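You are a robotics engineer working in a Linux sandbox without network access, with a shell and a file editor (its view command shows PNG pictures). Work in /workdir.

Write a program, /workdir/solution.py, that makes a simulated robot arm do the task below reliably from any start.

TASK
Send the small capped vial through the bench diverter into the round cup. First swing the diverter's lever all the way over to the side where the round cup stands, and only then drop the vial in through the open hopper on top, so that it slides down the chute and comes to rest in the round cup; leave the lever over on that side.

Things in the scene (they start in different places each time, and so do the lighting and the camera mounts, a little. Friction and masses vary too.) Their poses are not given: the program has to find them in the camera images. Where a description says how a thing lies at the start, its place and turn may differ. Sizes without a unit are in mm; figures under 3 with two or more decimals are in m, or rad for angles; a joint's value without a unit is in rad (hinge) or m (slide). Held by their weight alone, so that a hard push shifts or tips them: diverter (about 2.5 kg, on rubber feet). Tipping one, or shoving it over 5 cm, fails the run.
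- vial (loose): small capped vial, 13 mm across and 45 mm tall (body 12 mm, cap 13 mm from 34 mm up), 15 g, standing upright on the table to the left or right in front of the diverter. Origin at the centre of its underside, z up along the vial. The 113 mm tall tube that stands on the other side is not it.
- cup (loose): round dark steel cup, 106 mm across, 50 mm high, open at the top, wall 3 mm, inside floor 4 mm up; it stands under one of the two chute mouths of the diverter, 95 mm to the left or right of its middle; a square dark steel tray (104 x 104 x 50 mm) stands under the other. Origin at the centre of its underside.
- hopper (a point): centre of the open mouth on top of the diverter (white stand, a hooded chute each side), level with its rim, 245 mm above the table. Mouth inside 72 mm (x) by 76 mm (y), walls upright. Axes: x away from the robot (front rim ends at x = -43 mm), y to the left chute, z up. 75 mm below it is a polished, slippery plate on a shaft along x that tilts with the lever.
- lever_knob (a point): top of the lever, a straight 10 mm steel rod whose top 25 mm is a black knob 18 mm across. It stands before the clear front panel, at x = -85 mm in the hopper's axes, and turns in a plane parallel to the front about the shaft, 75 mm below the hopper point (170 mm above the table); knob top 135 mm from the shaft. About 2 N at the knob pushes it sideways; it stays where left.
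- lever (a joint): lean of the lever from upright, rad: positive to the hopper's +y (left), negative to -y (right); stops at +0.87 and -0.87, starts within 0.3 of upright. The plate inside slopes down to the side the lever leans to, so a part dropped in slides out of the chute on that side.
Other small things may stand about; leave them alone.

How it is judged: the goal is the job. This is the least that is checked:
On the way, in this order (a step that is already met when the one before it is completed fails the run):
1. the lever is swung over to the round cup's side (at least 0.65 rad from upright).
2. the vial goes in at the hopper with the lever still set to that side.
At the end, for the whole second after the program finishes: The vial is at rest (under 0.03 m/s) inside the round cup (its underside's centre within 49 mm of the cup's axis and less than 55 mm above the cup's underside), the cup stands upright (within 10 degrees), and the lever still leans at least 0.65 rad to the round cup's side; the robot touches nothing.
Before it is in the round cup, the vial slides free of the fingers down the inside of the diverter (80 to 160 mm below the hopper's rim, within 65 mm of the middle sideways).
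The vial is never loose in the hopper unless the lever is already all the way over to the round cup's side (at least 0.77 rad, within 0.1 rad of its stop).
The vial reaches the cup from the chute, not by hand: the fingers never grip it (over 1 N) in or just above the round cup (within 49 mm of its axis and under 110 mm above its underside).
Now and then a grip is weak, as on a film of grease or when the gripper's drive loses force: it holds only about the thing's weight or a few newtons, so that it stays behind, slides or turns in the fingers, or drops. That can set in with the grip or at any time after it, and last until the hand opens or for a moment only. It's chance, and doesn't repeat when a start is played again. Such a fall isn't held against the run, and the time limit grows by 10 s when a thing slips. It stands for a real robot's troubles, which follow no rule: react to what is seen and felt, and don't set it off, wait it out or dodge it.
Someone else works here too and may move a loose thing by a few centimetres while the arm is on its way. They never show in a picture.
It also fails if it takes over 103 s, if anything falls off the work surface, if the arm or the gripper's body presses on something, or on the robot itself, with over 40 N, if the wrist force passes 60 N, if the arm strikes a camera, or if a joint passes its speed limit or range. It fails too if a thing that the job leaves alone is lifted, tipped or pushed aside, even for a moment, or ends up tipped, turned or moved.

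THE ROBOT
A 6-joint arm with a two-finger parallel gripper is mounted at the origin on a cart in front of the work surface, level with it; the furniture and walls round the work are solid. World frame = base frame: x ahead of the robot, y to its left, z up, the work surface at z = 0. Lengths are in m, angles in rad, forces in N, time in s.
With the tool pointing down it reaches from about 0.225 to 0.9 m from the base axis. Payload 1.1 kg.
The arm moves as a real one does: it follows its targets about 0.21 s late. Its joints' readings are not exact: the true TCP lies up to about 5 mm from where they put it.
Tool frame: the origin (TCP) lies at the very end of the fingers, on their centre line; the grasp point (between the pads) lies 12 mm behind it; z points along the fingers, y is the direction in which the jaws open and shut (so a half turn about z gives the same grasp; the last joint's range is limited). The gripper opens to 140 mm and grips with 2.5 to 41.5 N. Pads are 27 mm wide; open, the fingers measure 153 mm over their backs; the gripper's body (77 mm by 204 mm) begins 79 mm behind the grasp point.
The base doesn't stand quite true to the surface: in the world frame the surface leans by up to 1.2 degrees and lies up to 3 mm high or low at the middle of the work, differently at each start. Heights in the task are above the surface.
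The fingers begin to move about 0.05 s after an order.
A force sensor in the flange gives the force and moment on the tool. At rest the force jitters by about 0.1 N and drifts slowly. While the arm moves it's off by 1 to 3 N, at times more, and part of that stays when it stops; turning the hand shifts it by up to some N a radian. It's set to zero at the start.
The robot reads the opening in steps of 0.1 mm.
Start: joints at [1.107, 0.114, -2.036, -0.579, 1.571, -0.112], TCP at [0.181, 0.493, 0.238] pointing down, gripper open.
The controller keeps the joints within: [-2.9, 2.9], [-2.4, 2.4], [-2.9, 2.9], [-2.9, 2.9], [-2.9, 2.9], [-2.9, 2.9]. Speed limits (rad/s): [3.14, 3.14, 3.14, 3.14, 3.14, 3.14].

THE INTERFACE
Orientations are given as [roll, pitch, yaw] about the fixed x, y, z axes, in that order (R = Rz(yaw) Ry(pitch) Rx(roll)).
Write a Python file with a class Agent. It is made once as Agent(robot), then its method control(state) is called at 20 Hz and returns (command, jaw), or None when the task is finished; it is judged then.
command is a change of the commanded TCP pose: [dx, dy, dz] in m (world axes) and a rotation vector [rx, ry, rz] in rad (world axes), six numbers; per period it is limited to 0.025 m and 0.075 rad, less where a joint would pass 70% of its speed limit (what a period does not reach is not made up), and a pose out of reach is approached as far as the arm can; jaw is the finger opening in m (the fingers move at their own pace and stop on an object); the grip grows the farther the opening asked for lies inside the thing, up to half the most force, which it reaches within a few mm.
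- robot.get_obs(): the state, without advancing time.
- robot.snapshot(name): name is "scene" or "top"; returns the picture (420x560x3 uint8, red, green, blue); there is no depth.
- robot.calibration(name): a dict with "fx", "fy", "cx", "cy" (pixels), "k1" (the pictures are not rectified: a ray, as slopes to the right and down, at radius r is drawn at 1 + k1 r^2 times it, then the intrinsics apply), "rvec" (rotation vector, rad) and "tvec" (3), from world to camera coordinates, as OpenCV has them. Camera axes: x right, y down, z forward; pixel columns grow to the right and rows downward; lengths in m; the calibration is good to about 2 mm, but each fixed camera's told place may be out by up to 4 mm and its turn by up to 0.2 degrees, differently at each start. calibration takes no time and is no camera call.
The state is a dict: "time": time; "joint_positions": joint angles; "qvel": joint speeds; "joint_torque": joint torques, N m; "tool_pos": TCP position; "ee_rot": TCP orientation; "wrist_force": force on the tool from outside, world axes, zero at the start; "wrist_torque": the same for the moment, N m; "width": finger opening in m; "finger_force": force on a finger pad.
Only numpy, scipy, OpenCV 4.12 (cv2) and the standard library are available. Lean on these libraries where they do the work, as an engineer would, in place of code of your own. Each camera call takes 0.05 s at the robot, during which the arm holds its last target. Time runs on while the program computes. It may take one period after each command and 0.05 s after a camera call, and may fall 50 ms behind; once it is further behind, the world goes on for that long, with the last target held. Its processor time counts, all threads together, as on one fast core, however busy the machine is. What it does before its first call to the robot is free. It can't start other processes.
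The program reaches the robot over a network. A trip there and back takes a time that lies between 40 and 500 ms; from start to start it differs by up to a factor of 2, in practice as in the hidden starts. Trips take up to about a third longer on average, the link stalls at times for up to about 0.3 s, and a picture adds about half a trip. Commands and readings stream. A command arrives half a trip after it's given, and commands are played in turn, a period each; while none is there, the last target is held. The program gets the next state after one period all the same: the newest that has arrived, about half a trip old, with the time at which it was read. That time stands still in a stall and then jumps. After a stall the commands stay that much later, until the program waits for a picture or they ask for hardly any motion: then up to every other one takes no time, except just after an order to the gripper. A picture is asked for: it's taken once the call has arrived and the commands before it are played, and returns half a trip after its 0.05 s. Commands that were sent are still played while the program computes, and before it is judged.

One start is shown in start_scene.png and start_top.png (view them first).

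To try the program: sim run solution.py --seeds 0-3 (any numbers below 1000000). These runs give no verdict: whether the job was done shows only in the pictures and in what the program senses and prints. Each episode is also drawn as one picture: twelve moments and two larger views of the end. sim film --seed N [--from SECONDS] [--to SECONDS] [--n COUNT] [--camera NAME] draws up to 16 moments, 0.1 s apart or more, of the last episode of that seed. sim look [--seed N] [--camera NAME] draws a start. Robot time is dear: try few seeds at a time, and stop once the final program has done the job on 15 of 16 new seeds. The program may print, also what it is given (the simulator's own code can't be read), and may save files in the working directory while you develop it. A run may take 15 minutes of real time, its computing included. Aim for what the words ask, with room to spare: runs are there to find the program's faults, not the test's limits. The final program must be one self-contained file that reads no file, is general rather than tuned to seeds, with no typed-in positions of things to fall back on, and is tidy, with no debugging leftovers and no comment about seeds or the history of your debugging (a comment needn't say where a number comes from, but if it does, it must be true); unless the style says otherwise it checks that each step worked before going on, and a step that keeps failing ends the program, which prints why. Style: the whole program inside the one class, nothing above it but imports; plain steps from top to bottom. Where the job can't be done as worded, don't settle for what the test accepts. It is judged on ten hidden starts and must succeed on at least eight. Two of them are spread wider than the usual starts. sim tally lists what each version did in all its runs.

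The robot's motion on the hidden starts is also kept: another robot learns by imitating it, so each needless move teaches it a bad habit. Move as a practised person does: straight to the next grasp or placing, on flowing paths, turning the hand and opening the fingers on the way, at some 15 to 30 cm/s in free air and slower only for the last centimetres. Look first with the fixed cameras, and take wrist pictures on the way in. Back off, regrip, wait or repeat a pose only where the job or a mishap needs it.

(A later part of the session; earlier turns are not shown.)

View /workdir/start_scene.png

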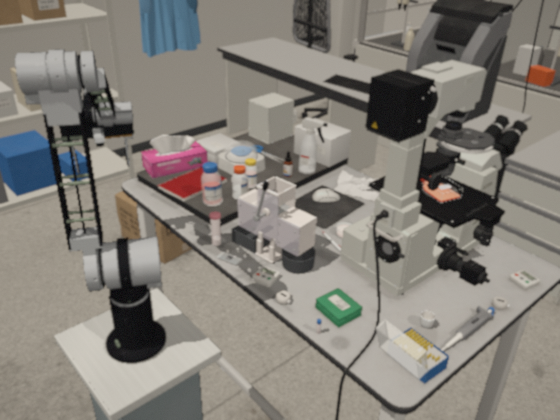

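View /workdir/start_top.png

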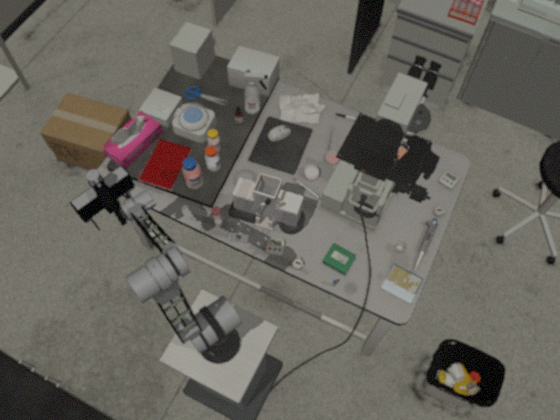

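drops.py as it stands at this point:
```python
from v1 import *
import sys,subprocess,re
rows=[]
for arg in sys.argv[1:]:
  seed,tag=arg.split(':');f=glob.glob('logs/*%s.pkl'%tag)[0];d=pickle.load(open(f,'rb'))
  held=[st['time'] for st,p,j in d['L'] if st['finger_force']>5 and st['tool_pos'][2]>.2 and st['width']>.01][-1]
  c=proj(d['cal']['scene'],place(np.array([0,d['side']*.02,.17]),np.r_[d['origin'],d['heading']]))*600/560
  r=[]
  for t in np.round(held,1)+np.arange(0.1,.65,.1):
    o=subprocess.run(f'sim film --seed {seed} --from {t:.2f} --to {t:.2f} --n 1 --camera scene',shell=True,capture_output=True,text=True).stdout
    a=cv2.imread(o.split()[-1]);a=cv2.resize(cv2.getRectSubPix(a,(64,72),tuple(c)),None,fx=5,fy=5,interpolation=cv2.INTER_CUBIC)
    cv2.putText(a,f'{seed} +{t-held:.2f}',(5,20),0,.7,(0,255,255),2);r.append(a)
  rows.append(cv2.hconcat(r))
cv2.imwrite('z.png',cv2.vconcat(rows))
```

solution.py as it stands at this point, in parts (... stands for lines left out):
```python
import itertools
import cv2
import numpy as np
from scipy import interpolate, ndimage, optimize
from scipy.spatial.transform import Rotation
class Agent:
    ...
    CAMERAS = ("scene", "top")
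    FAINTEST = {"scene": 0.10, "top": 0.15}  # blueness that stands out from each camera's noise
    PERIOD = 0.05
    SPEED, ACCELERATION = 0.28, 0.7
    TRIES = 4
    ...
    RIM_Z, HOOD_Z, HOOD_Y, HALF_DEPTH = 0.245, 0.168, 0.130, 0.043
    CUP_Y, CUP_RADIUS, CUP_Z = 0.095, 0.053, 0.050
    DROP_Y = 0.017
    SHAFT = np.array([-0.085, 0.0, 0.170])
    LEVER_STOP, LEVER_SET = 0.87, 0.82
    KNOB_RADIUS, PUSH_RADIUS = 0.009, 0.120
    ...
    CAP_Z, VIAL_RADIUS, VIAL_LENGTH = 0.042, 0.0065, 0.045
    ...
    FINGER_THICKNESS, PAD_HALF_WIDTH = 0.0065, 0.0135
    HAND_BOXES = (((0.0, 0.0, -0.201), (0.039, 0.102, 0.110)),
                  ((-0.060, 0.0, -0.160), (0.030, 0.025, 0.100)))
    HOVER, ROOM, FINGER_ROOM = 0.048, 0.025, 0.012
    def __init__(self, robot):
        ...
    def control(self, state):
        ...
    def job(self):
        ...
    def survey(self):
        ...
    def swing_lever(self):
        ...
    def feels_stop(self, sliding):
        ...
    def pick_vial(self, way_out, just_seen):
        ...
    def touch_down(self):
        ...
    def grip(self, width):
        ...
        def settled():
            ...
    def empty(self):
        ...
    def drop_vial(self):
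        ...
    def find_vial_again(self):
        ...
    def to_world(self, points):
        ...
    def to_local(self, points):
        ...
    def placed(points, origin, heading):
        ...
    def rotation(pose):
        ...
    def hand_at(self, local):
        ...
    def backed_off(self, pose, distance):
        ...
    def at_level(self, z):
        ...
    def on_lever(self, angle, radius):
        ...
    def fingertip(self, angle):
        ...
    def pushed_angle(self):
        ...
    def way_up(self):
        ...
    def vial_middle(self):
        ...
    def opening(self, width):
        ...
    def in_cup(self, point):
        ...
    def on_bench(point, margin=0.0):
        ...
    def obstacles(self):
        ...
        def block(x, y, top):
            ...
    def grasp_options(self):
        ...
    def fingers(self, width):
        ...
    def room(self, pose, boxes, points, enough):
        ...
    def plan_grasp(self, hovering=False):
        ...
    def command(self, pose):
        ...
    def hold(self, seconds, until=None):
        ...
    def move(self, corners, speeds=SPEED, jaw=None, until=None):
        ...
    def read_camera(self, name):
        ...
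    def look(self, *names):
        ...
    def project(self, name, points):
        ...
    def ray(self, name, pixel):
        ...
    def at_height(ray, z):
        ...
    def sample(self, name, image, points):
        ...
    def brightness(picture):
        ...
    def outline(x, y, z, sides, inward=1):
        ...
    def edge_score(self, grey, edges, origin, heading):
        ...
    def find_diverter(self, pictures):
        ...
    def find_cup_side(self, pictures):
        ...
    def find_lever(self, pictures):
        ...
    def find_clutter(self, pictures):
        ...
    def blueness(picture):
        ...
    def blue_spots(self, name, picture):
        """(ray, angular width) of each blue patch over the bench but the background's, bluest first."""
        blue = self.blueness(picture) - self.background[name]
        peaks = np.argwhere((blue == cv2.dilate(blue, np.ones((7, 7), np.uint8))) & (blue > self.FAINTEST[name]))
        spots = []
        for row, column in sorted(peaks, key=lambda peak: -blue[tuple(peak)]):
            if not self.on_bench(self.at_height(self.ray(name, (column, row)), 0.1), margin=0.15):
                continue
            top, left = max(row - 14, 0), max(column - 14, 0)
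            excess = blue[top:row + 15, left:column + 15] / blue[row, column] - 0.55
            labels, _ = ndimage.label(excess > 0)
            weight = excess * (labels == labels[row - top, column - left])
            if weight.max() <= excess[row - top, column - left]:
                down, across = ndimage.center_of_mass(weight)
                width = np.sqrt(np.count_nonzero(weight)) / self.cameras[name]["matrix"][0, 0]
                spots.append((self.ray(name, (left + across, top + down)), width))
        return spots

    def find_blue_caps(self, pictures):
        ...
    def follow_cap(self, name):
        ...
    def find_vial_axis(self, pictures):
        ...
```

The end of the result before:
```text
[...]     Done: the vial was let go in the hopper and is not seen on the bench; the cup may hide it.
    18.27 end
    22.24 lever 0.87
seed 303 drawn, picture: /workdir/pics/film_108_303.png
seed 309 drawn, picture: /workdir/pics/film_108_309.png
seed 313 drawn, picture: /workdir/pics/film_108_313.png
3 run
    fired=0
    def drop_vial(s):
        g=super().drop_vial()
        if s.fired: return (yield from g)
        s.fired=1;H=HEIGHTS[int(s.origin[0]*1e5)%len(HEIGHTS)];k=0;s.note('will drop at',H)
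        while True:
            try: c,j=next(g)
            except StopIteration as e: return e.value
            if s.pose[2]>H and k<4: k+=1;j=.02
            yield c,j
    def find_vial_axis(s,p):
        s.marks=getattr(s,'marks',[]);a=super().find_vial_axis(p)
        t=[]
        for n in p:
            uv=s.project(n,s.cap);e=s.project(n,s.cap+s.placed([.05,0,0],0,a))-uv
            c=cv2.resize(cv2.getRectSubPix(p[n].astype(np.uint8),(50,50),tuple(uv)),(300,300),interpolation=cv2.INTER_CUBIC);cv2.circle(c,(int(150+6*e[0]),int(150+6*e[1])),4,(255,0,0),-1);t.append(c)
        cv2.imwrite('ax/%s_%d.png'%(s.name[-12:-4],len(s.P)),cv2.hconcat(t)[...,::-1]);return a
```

```bash
cd /workdir && python3 drops.py 309:1377 303:1378 313:1381; cp z.png z1.png; python3 - <<'E'
import pickle,numpy as np,cv2
from solution import Agent
d=pickle.load(open('logs/r_1799222251377.pkl','rb'))
a=Agent.__new__(Agent);a.cameras=d['cameras'];a.origin=d['origin'];a.heading=d['heading'];a.side=d['side']
a.background={n:cv2.dilate(a.blueness(im.astype(np.float32)),np.ones((5,5),np.uint8)).clip(min=0) for n,im,o,p in d['P'][:2]}
t=[]
for n,im,o,p in d['P'][3:9]:
    sp=a.blue_spots(n,im.astype(np.float32))
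    print(n,round(o['time'],1),[(a.to_local(a.at_height(r,0)).round(3),round(w,4)) for r,w in sp])
    c=a.project(n,a.to_world([0,0,.08]));x=cv2.resize(cv2.getRectSubPix(im,(200,200),tuple(c)),None,fx=3,fy=3,interpolation=cv2.INTER_CUBIC)
    for r,w in sp: cv2.circle(x,((a.project(n,a.at_height(r,0))-c+100)*3).astype(int),14,(0,255,0))
    t.append(x)
cv2.imwrite('z.png',cv2.vconcat([cv2.hconcat(t[:3]),cv2.hconcat(t[3:])])[...,::-1])
E
```

View /workdir/z1.png

View /workdir/z.png

```text
scene 17.4 []
top 17.9 [(array([-0.402,  0.13 ,  0.   ]), np.float64(0.0058)), (array([-0.153,  0.127,  0.   ]), np.float64(0.0037))]
scene 18.9 []
top 19.4 []
scene 23.3 []
top 23.9 []
```

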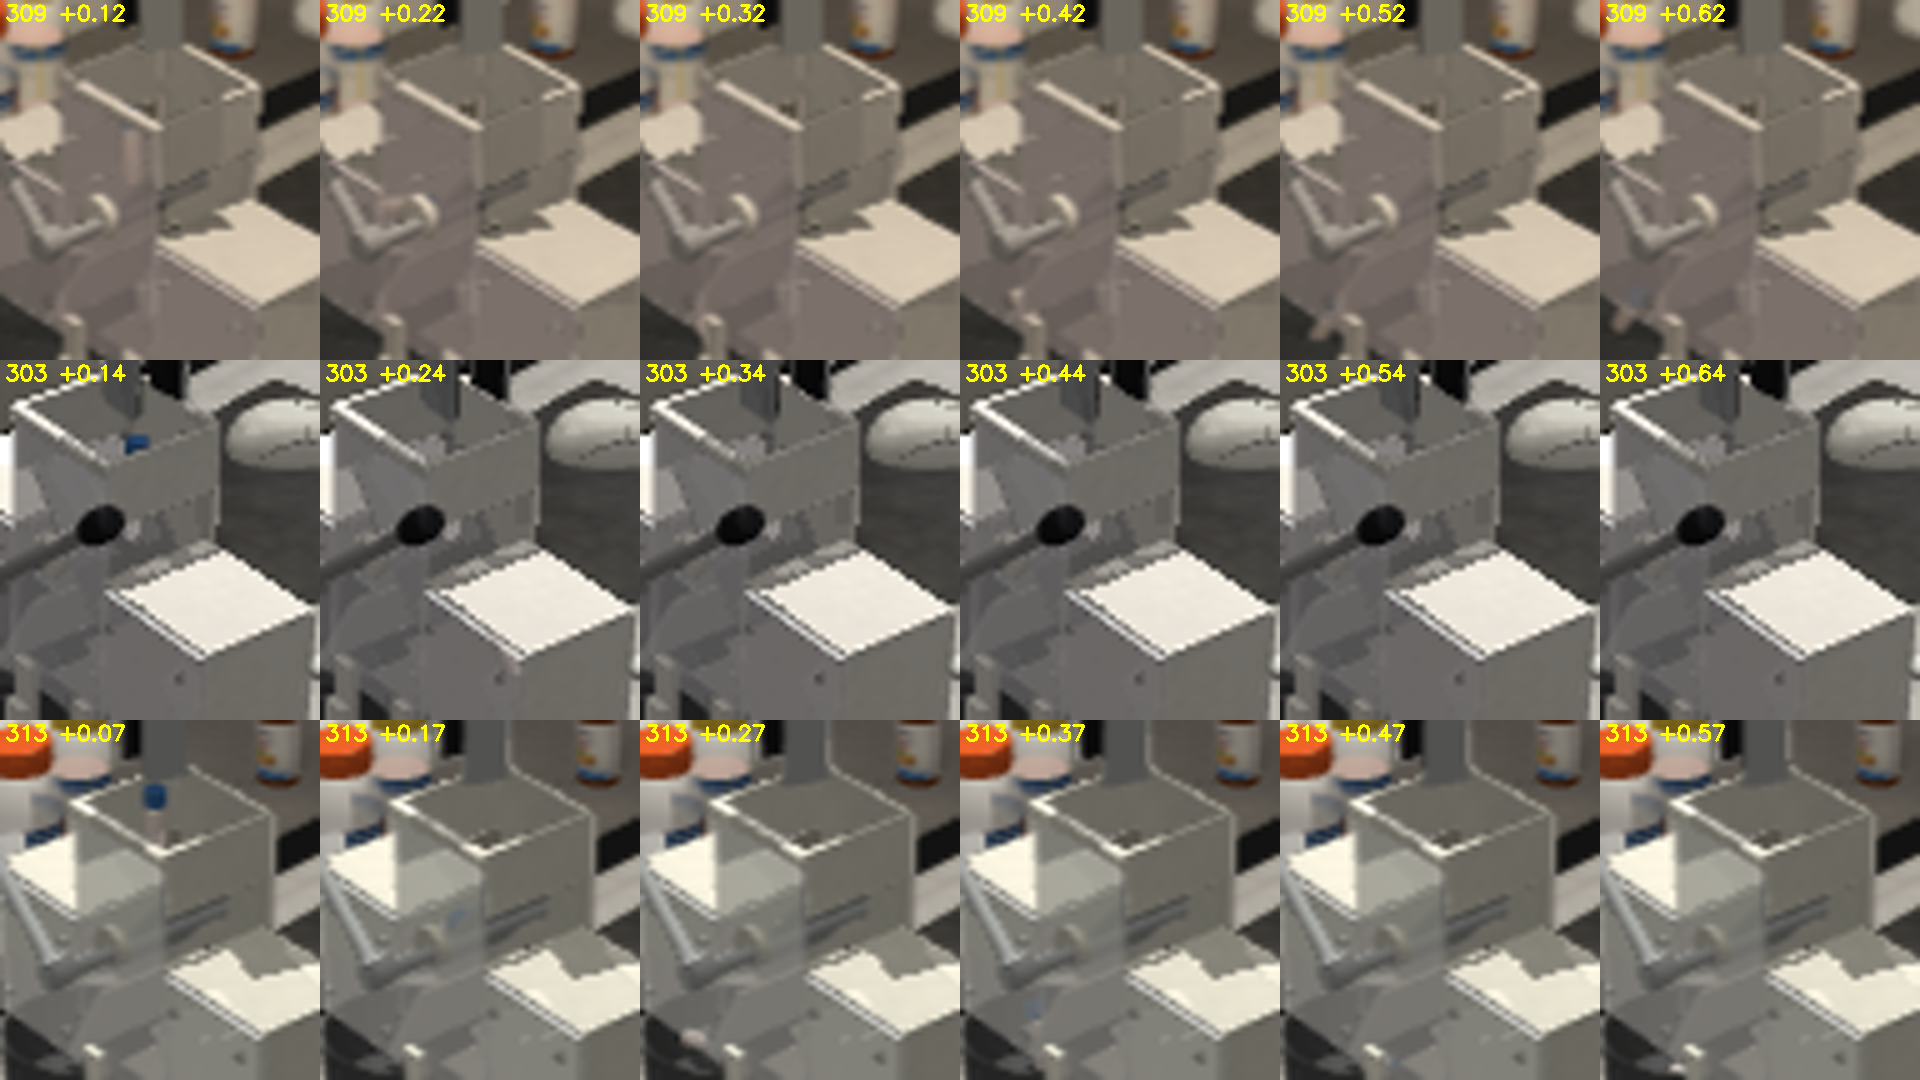

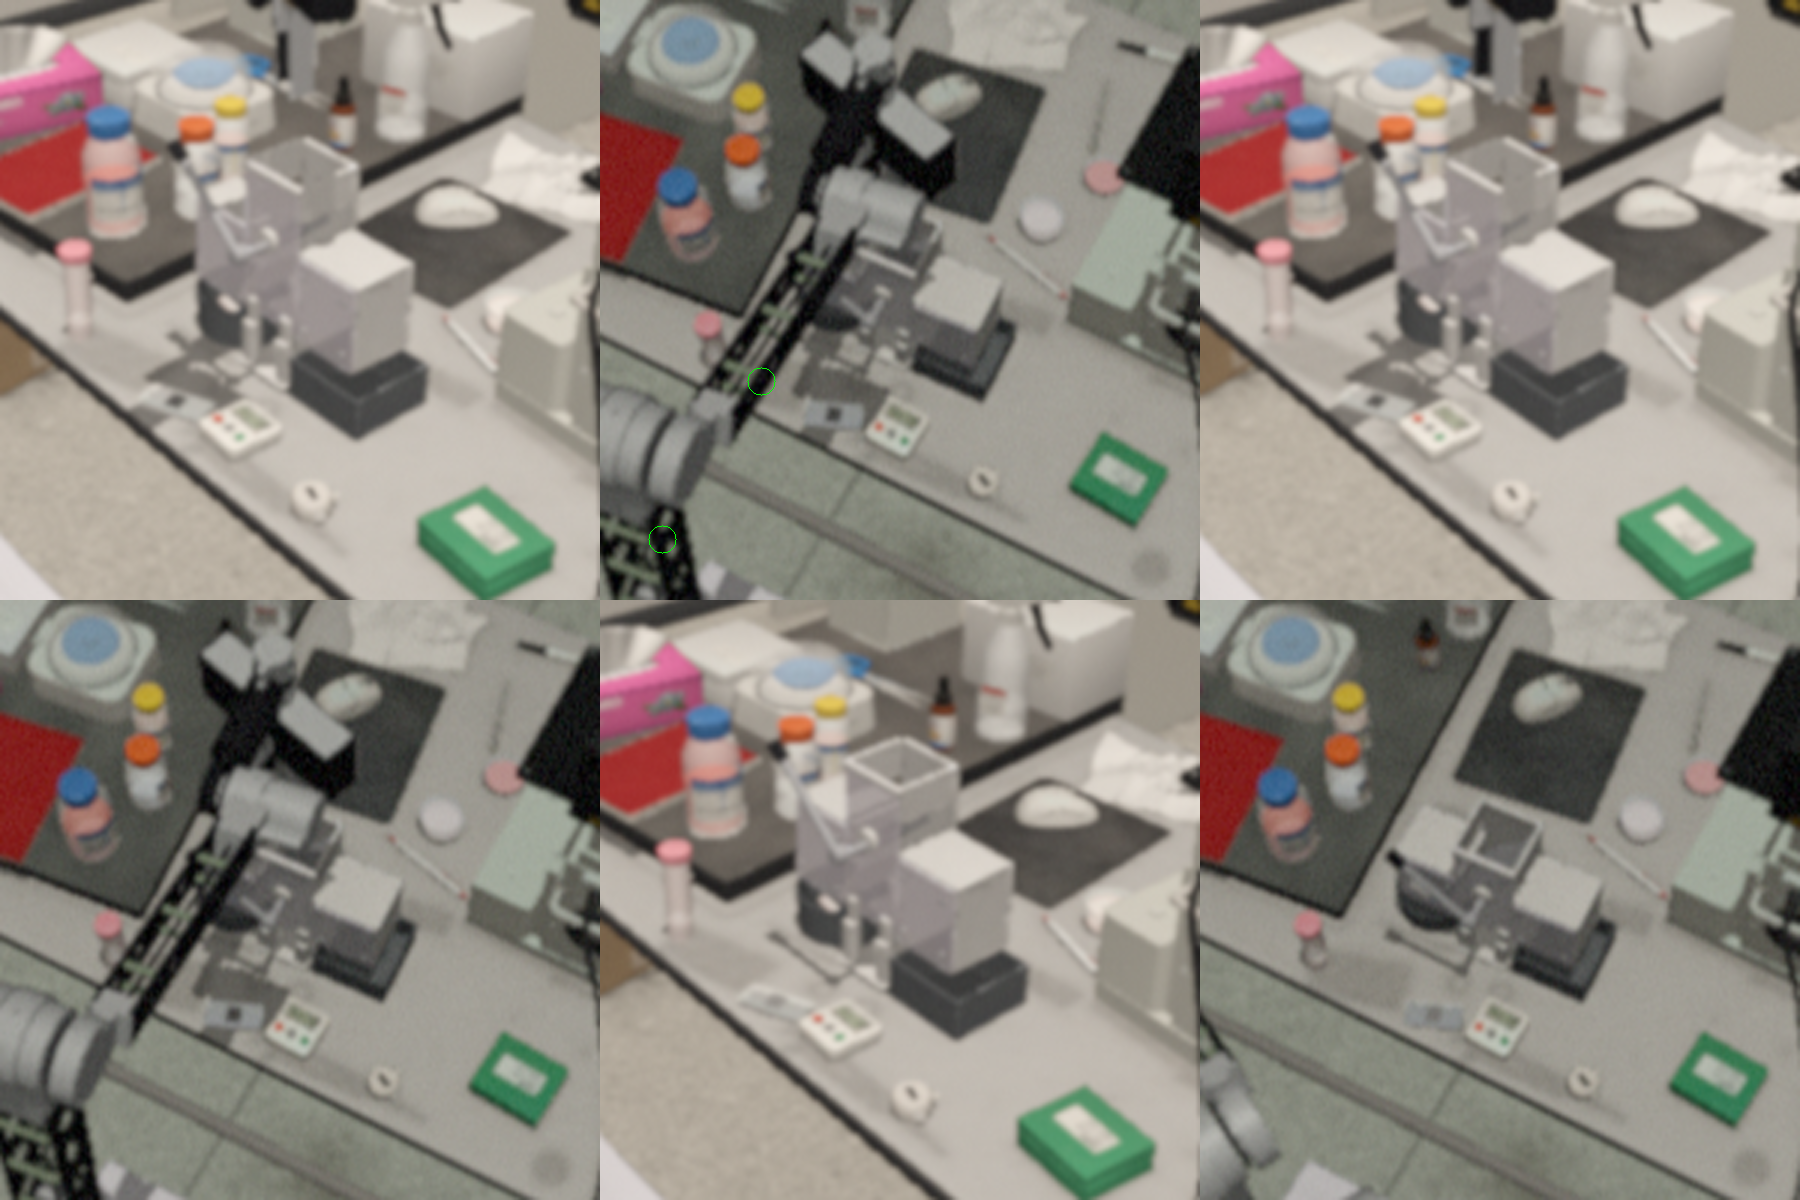

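```bash
cd /workdir && python3 - <<'E'
import pickle,numpy as np,cv2,glob
from solution import Agent
real=[];noise=[]
for f in sorted(glob.glob('logs/*')):
  d=pickle.load(open(f,'rb'))
  if d.get('origin') is None or not isinstance(d['cameras']['top'],dict): continue
  a=Agent.__new__(Agent);a.cameras=d['cameras'];a.origin=d['origin'];a.heading=d['heading'];a.side=d['side']
  first={n:im.astype(np.float32) for n,im,o,p in d['P'][:2]};a.background={n:0. for n in first}
  caps=[c for c,w in a.find_blue_caps(first) if w<.02 and abs(c[2]-.042)<.025]
  def feat(im,r,w):
    u=np.round(a.project('top',a.at_height(r,0))).astype(int);g=cv2.GaussianBlur(im,(0,0),.8)[u[1],u[0]]
    return (round(w*a.cameras['top']['matrix'][0,0],1),round(float(a.blueness(im)[u[1],u[0]]),2),int(g[2]),int(g[2]-g[0]))
  if caps:
    for r,w in a.blue_spots('top',first['top']):
      if np.linalg.norm(a.at_height(r,caps[0][2])-caps[0])<.01: real.append(feat(first['top'],r,w))
  a.background={n:cv2.dilate(a.blueness(im),np.ones((5,5),np.uint8)).clip(min=0) for n,im in first.items()}
  for n,im,o,p in d['P'][2:]:
    if n=='top':
      for r,w in a.blue_spots('top',im.astype(np.float32)): noise.append((f[-8:-4],round(o['time']),a.to_local(a.at_height(r,0))[:2].round(2).tolist(),*map(float,feat(im.astype(np.float32),r,w))))
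print(np.array(sorted(real,key=lambda r:r[2])).T)
for n in noise: print(n)
E
```

```text
[[  2.6    2.6    2.8    2.8    2.8    2.8    3.     2.6    2.6    2.6
    2.6    2.6    2.8    3.     3.     3.     3.     2.8    2.8    3.
    2.6    3.     2.4    2.4    2.8    2.8    2.6    2.6    2.6    2.6
    2.8    2.8    2.8    2.6    2.6    2.6    2.4    2.4    2.6    2.6
    2.6    2.4    2.4    3.     2.6    2.6    2.6 ]
 [  0.32   0.33   0.39   0.39   0.35   0.35   0.29   0.31   0.16   0.16
    0.34   0.3    0.32   0.38   0.38   0.38   0.33   0.36   0.29   0.24
    0.32   0.24   0.3    0.3    0.33   0.33   0.28   0.32   0.32   0.35
    0.34   0.34   0.31   0.31   0.33   0.31   0.3    0.3    0.26   0.26
    0.26   0.25   0.25   0.23   0.31   0.28   0.34]
 [ 88.   108.   114.   114.   115.   115.   118.   121.   122.   122.
  127.   127.   128.   131.   131.   131.   131.   132.   132.   132.
  132.   132.   133.   133.   134.   134.   134.   134.   134.   135.
  135.   135.   138.   139.   139.   142.   142.   142.   143.   143.
  144.   146.   146.   147.   147.   152.   154.  ]
 [ 36.    43.    51.    51.    43.    43.    33.    40.    24.    24.
   52.    47.    44.    58.    58.    58.    49.    54.    47.    36.
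   47.    36.    49.    49.    53.    53.    40.    49.    49.    57.
   50.    50.    48.    49.    55.    52.    52.    52.    40.    40.
   46.    41.    41.    43.    53.    50.    63.  ]]
('6319', 11, [-0.05, -0.21], 2.6, 0.28, 132.0, 40.0)
('6319', 19, [-0.02, -0.07], 2.8, 0.24, 74.0, 24.0)
('6331', 9, [-0.12, 0.13], 2.8, 0.33, 58.0, 29.0)
('6331', 12, [-0.12, 0.13], 2.4, 0.2, 71.0, 23.0)
('0789', 20, [-0.2, 0.4], 1.0, 0.15, 12.0, 5.0)
('6919', 10, [-0.09, 0.42], 2.4, 0.14, 7.0, 4.0)
('6919', 12, [-0.06, 0.46], 2.2, 0.16, 11.0, 6.0)
('6919', 44, [-0.14, 0.7], 1.7, 0.16, 15.0, 8.0)
('0060', 14, [-0.17, 0.09], 2.4, 0.2, 15.0, 7.0)
('0060', 14, [-0.22, 0.08], 3.3, 0.13, 11.0, 3.0)
('0060', 14, [0.1, -0.26], 2.0, 0.15, 11.0, 5.0)
('0193', 16, [-0.07, 0.52], 2.8, 0.11, 8.0, 3.0)
('0193', 27, [0.01, -0.12], 3.2, 0.43, 107.0, 57.0)
('2982', 14, [-0.07, 0.13], 1.7, 0.26, 123.0, 41.0)
('6185', 15, [-0.2, 0.32], 2.6, 0.22, 131.0, 33.0)
('6262', 17, [-0.09, -0.31], 2.8, 0.37, 130.0, 53.0)
('6262', 17, [0.15, -0.19], 2.8, 0.2, 13.0, 7.0)
('6262', 17, [0.14, -0.26], 2.0, 0.15, 10.0, 5.0)
('6274', 14, [-0.18, 0.02], 2.6, 0.39, 119.0, 54.0)
('6274', 22, [-0.06, 0.25], 2.8, 0.17, 13.0, 6.0)
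('6274', 22, [-0.18, 0.02], 2.4, 0.18, 108.0, 24.0)
('6274', 30, [-0.06, 0.04], 2.2, 0.18, 14.0, 7.0)
('6274', 35, [-0.18, 0.02], 2.8, 0.39, 114.0, 51.0)
('6301', 14, [-0.1, -0.37], 2.4, 0.27, 133.0, 44.0)
('2167', 15, [-0.11, -0.02], 2.4, 0.25, 137.0, 42.0)
('8262', 15, [-0.16, 0.25], 2.4, 0.23, 120.0, 26.0)
('8262', 15, [0.17, 0.32], 2.2, 0.15, 10.0, 6.0)
('9047', 15, [-0.2, 0.32], 2.8, 0.19, 133.0, 27.0)
('9054', 14, [-0.18, 0.02], 2.6, 0.34, 121.0, 48.0)
('9054', 34, [0.01, -0.13], 2.8, 0.3, 66.0, 28.0)
('9214', 14, [-0.09, -0.37], 2.8, 0.26, 133.0, 43.0)
('3326', 15, [-0.16, 0.25], 2.4, 0.23, 117.0, 27.0)
('9438', 23, [0.03, -0.12], 2.0, 0.25, 74.0, 25.0)
('9574', 15, [-0.12, -0.39], 2.8, 0.32, 76.0, 32.0)
('9574', 15, [-0.24, -0.15], 1.7, 0.17, 17.0, 7.0)
('9665', 21, [0.01, 0.18], 2.6, 0.37, 91.0, 40.0)
('1377', 18, [-0.4, 0.13], 3.2, 0.14, 14.0, 5.0)
('1377', 18, [-0.15, 0.13], 2.0, 0.15, 18.0, 3.0)
```

```bash
cd /workdir && python3 - <<'E'
s=open('solution.py').read()
a='''        peaks = np.argwhere((blue == cv2.dilate(blue, np.ones((7, 7), np.uint8))) & (blue > self.FAINTEST[name]))
'''
b='''        distinct = (blue > self.FAINTEST[name]) & (cv2.blur(picture[..., 2], (3, 3)) > 26)  # on black it is noise
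        peaks = np.argwhere(distinct & (blue == cv2.dilate(blue, np.ones((7, 7), np.uint8))))
'''
assert a in s
open('solution.py','w').write(s.replace(a,b))
import pickle,numpy as np,cv2,glob
from solution import Agent
from solution_v17 import Agent as Old
for f in sorted(glob.glob('logs/*')):
  d=pickle.load(open(f,'rb'))
  if d.get('origin') is None: continue
  A=[]
  for C in(Agent,Old):
    a=C.__new__(C);a.cameras=d['cameras'];a.origin=d['origin'];a.heading=d['heading'];a.side=d['side'];a.background={'scene':0.,'top':0.};A.append(a)
  for n,im,o,p in d['P']:
    im=im.astype(np.float32);new,old=[{tuple(a.to_local(a.at_height(r,0.02))[:2].round(2).tolist()) for r,w in a.blue_spots(n,im)} for a in A]
    if old-new and (n=='scene' or o['time']<2): print(f[-8:-4],n,round(o['time']),old-new)
E
awk 'length>120' solution.py
```

```text
6344 top 1 {(-0.25, 0.54)}
6354 top 1 {(-0.25, 0.66)}
0817 top 1 {(-0.35, 0.64)}
6919 top 1 {(-0.19, 0.62), (0.34, -0.3)}
1854 top 1 {(-0.19, 0.62), (0.34, -0.3)}
0060 top 1 {(0.37, -0.24), (0.35, -0.3)}
6185 top 1 {(0.44, -0.1)}
6262 top 2 {(0.4, -0.23)}
6274 top 1 {(-0.4, 0.59)}
9047 top 1 {(0.44, -0.1)}
9054 top 1 {(-0.4, 0.59)}
0249 top 1 {(-0.3, 0.68)}
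9438 top 1 {(-0.3, 0.68)}
6253 top 1 {(-0.3, 0.68)}
```

```bash
cd /workdir && sim run solution.py --seeds 400-407 2>&1 | tee r400.txt | grep -v drawn; cat > ends2.py <<'E'
import cv2,glob,sys,os
t=[]
for s in range(int(sys.argv[1]),int(sys.argv[2])+1):
    a=cv2.imread(max(glob.glob('pics/film_*_%d.png'%s),key=os.path.getmtime))
    c=[cv2.resize(a[820:960,200:360],(400,350),interpolation=cv2.INTER_CUBIC),cv2.resize(a[845:985,815:975],(400,350),interpolation=cv2.INTER_CUBIC)]
    c=cv2.convertScaleAbs(cv2.hconcat(c),alpha=1.25);cv2.putText(c,str(s),(5,20),0,.7,(0,255,255),2);t.append(c)
cv2.imwrite('z.png',cv2.vconcat([cv2.hconcat(t[i:i+2]) for i in range(0,len(t),2)]))
E
python3 ends2.py 400 407
```

View /workdir/z.png

```text
seed 400: ran (18.81 s, 0.27 s of it while the program computed)
  peaks (forces smoothed over 0.04 s; joint_speed as a share of its limit): {'wrist_N': 16.16, 'joint_speed': 0.32}
  printed:
    Done: the vial is in the round cup.
seed 401: ran (19.36 s, 0.21 s of it while the program computed)
  peaks (forces smoothed over 0.04 s; joint_speed as a share of its limit): {'wrist_N': 14.97, 'joint_speed': 0.36}; upsets: ['vial was moved 19 mm at 9.1 s']
  printed:
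    Done: the vial is in the round cup.
seed 402: ran (19.77 s, 0.21 s of it while the program computed)
  peaks (forces smoothed over 0.04 s; joint_speed as a share of its limit): {'wrist_N': 16.54, 'joint_speed': 0.45}; upsets: ['vial was moved 20 mm at 4.5 s']
  printed:
    Done: the vial is in the round cup.
seed 403: ran (18.76 s, 0.22 s of it while the program computed)
  peaks (forces smoothed over 0.04 s; joint_speed as a share of its limit): {'wrist_N': 13.18, 'joint_speed': 0.26}; upsets: ['vial was moved 28 mm at 8.9 s']
  printed:
    Done: the vial is in the round cup.
seed 404: ran (18.67 s, 0.2 s of it while the program computed)
  peaks (forces smoothed over 0.04 s; joint_speed as a share of its limit): {'wrist_N': 16.18, 'joint_speed': 0.26}; upsets: ['vial was moved 27 mm at 9.0 s']
  printed:
    Done: the vial was let go in the hopper and is not seen on the bench; the cup may hide it.
seed 405: ran (19.17 s, 0.21 s of it while the program computed)
  peaks (forces smoothed over 0.04 s; joint_speed as a share of its limit): {'wrist_N': 14.41, 'joint_speed': 0.31}
  printed:
    Done: the vial is in the round cup.
seed 406: ran (21.51 s, 0.28 s of it while the program computed)
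  peaks (forces smoothed over 0.04 s; joint_speed as a share of its limit): {'wrist_N': 17.84, 'joint_speed': 0.28}
  printed:
    Done: the vial was let go in the hopper and is not seen on the bench; the cup may hide it.
seed 407: ran (18.04 s, 0.23 s of it while the program computed)
  peaks (forces smoothed over 0.04 s; joint_speed as a share of its limit): {'wrist_N': 16.76, 'joint_speed': 0.29}
  printed:
    Done: the vial is in the round cup.
8 run
```

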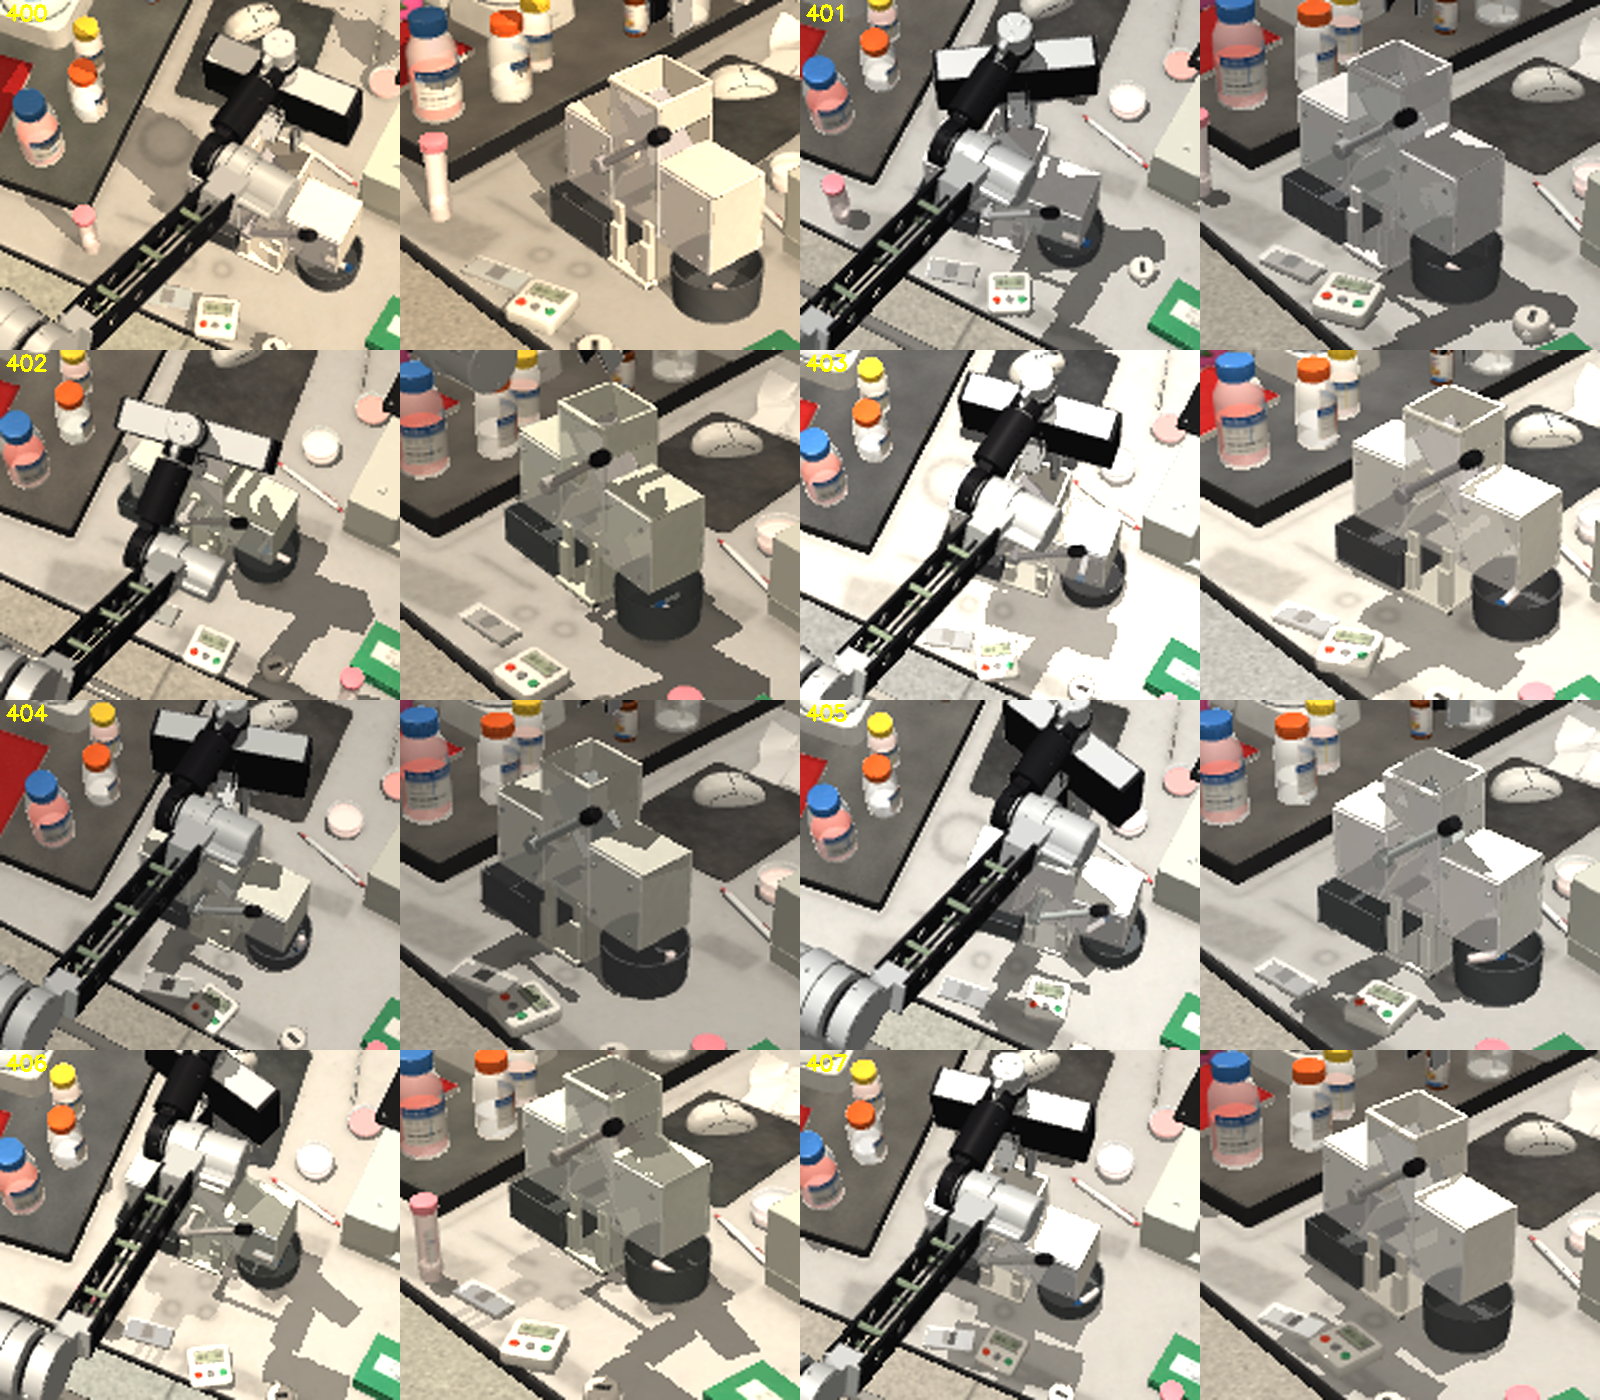

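```bash
cd /workdir && sim run solution.py --seeds 408-415 2>&1 | tee r408.txt | grep -v drawn; python3 ends2.py 408 415; cp z.png z1.png; cat > rest.py <<'E'
import re,subprocess,cv2,numpy as np,sys
T=re.findall(r'seed (\d+): ran \(([\d.]+) s',''.join(open(f).read() for f in sys.argv[1:]))
def fr(s,t,c):
    o=subprocess.run(f'sim film --seed {s} --from {t:.2f} --to {t:.2f} --n 1 --camera {c}',shell=True,capture_output=True,text=True).stdout
    return cv2.imread(o.split()[-1])[:,:600].astype(int)
for s,t in T:
    t=float(t);r=[]
    for c,(y,x) in(('scene',(225,235)),('top',(195,225))):
        last=fr(s,t,c)[y:y+75,x:x+125]
        r.append([int((abs(fr(s,t-dt,c)[y:y+75,x:x+125]-last).max(2)>25).sum()) for dt in(1.5,1.0,.5)])
    print(s,t,r,flush=True)
E
python3 rest.py r400.txt r408.txt
```

View /workdir/z1.png

```text
seed 408: ran (20.97 s, 0.23 s of it while the program computed)
  peaks (forces smoothed over 0.04 s; joint_speed as a share of its limit): {'wrist_N': 12.97, 'joint_speed': 0.3}; upsets: ['vial was moved 26 mm at 9.3 s']
  printed:
    Done: the vial was let go in the hopper and is not seen on the bench; the cup may hide it.
seed 409: ran (20.22 s, 0.28 s of it while the program computed)
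  peaks (forces smoothed over 0.04 s; joint_speed as a share of its limit): {'wrist_N': 17.32, 'joint_speed': 0.28}
  printed:
    Done: the vial is in the round cup.
seed 410: ran (18.93 s, 0.22 s of it while the program computed)
  peaks (forces smoothed over 0.04 s; joint_speed as a share of its limit): {'wrist_N': 16.91, 'joint_speed': 0.29}
  printed:
    Done: the vial was let go in the hopper and is not seen on the bench; the cup may hide it.
seed 411: ran (19.17 s, 0.31 s of it while the program computed)
  peaks (forces smoothed over 0.04 s; joint_speed as a share of its limit): {'wrist_N': 14.75, 'joint_speed': 0.35}; upsets: ['vial was moved 29 mm at 8.9 s']
  printed:
    Done: the vial was let go in the hopper and is not seen on the bench; the cup may hide it.
seed 412: ran (20.09 s, 0.29 s of it while the program computed)
  peaks (forces smoothed over 0.04 s; joint_speed as a share of its limit): {'wrist_N': 13.61, 'joint_speed': 0.3}
  printed:
    Done: the vial was let go in the hopper and is not seen on the bench; the cup may hide it.
seed 413: ran (26.58 s, 0.23 s of it while the program computed)
  peaks (forces smoothed over 0.04 s; joint_speed as a share of its limit): {'wrist_N': 17.69, 'joint_speed': 0.37}; upsets: ['vial was moved 29 mm at 14.0 s']
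  printed:
    Done: the vial is in the round cup.
seed 414: ran (20.8 s, 0.2 s of it while the program computed)
  peaks (forces smoothed over 0.04 s; joint_speed as a share of its limit): {'wrist_N': 14.38, 'joint_speed': 0.27}
  printed:
    Done: the vial was let go in the hopper and is not seen on the bench; the cup may hide it.
seed 415: ran (19.97 s, 0.21 s of it while the program computed)
  peaks (forces smoothed over 0.04 s; joint_speed as a share of its limit): {'wrist_N': 15.31, 'joint_speed': 0.33}
  printed:
    Done: the vial is in the round cup.
8 run
400 18.81 [[0, 0, 0], [2, 0, 0]]
401 19.36 [[0, 0, 0], [0, 0, 0]]
402 19.77 [[1, 1, 0], [24, 3, 0]]
403 18.76 [[0, 0, 0], [26, 1, 0]]
404 18.67 [[0, 0, 0], [2, 0, 0]]
405 19.17 [[1, 0, 0], [24, 3, 0]]
406 21.51 [[0, 0, 0], [1, 0, 0]]
407 18.04 [[0, 0, 0], [2, 0, 0]]
408 20.97 [[0, 0, 0], [0, 0, 0]]
409 20.22 [[0, 0, 0], [0, 0, 0]]
410 18.93 [[0, 0, 0], [2, 0, 0]]
411 19.17 [[0, 0, 0], [0, 0, 0]]
412 20.09 [[0, 0, 0], [1, 0, 0]]
413 26.58 [[0, 0, 0], [18, 5, 1]]
414 20.8 [[0, 0, 0], [1, 0, 0]]
415 19.97 [[0, 0, 0], [9, 0, 0]]
```

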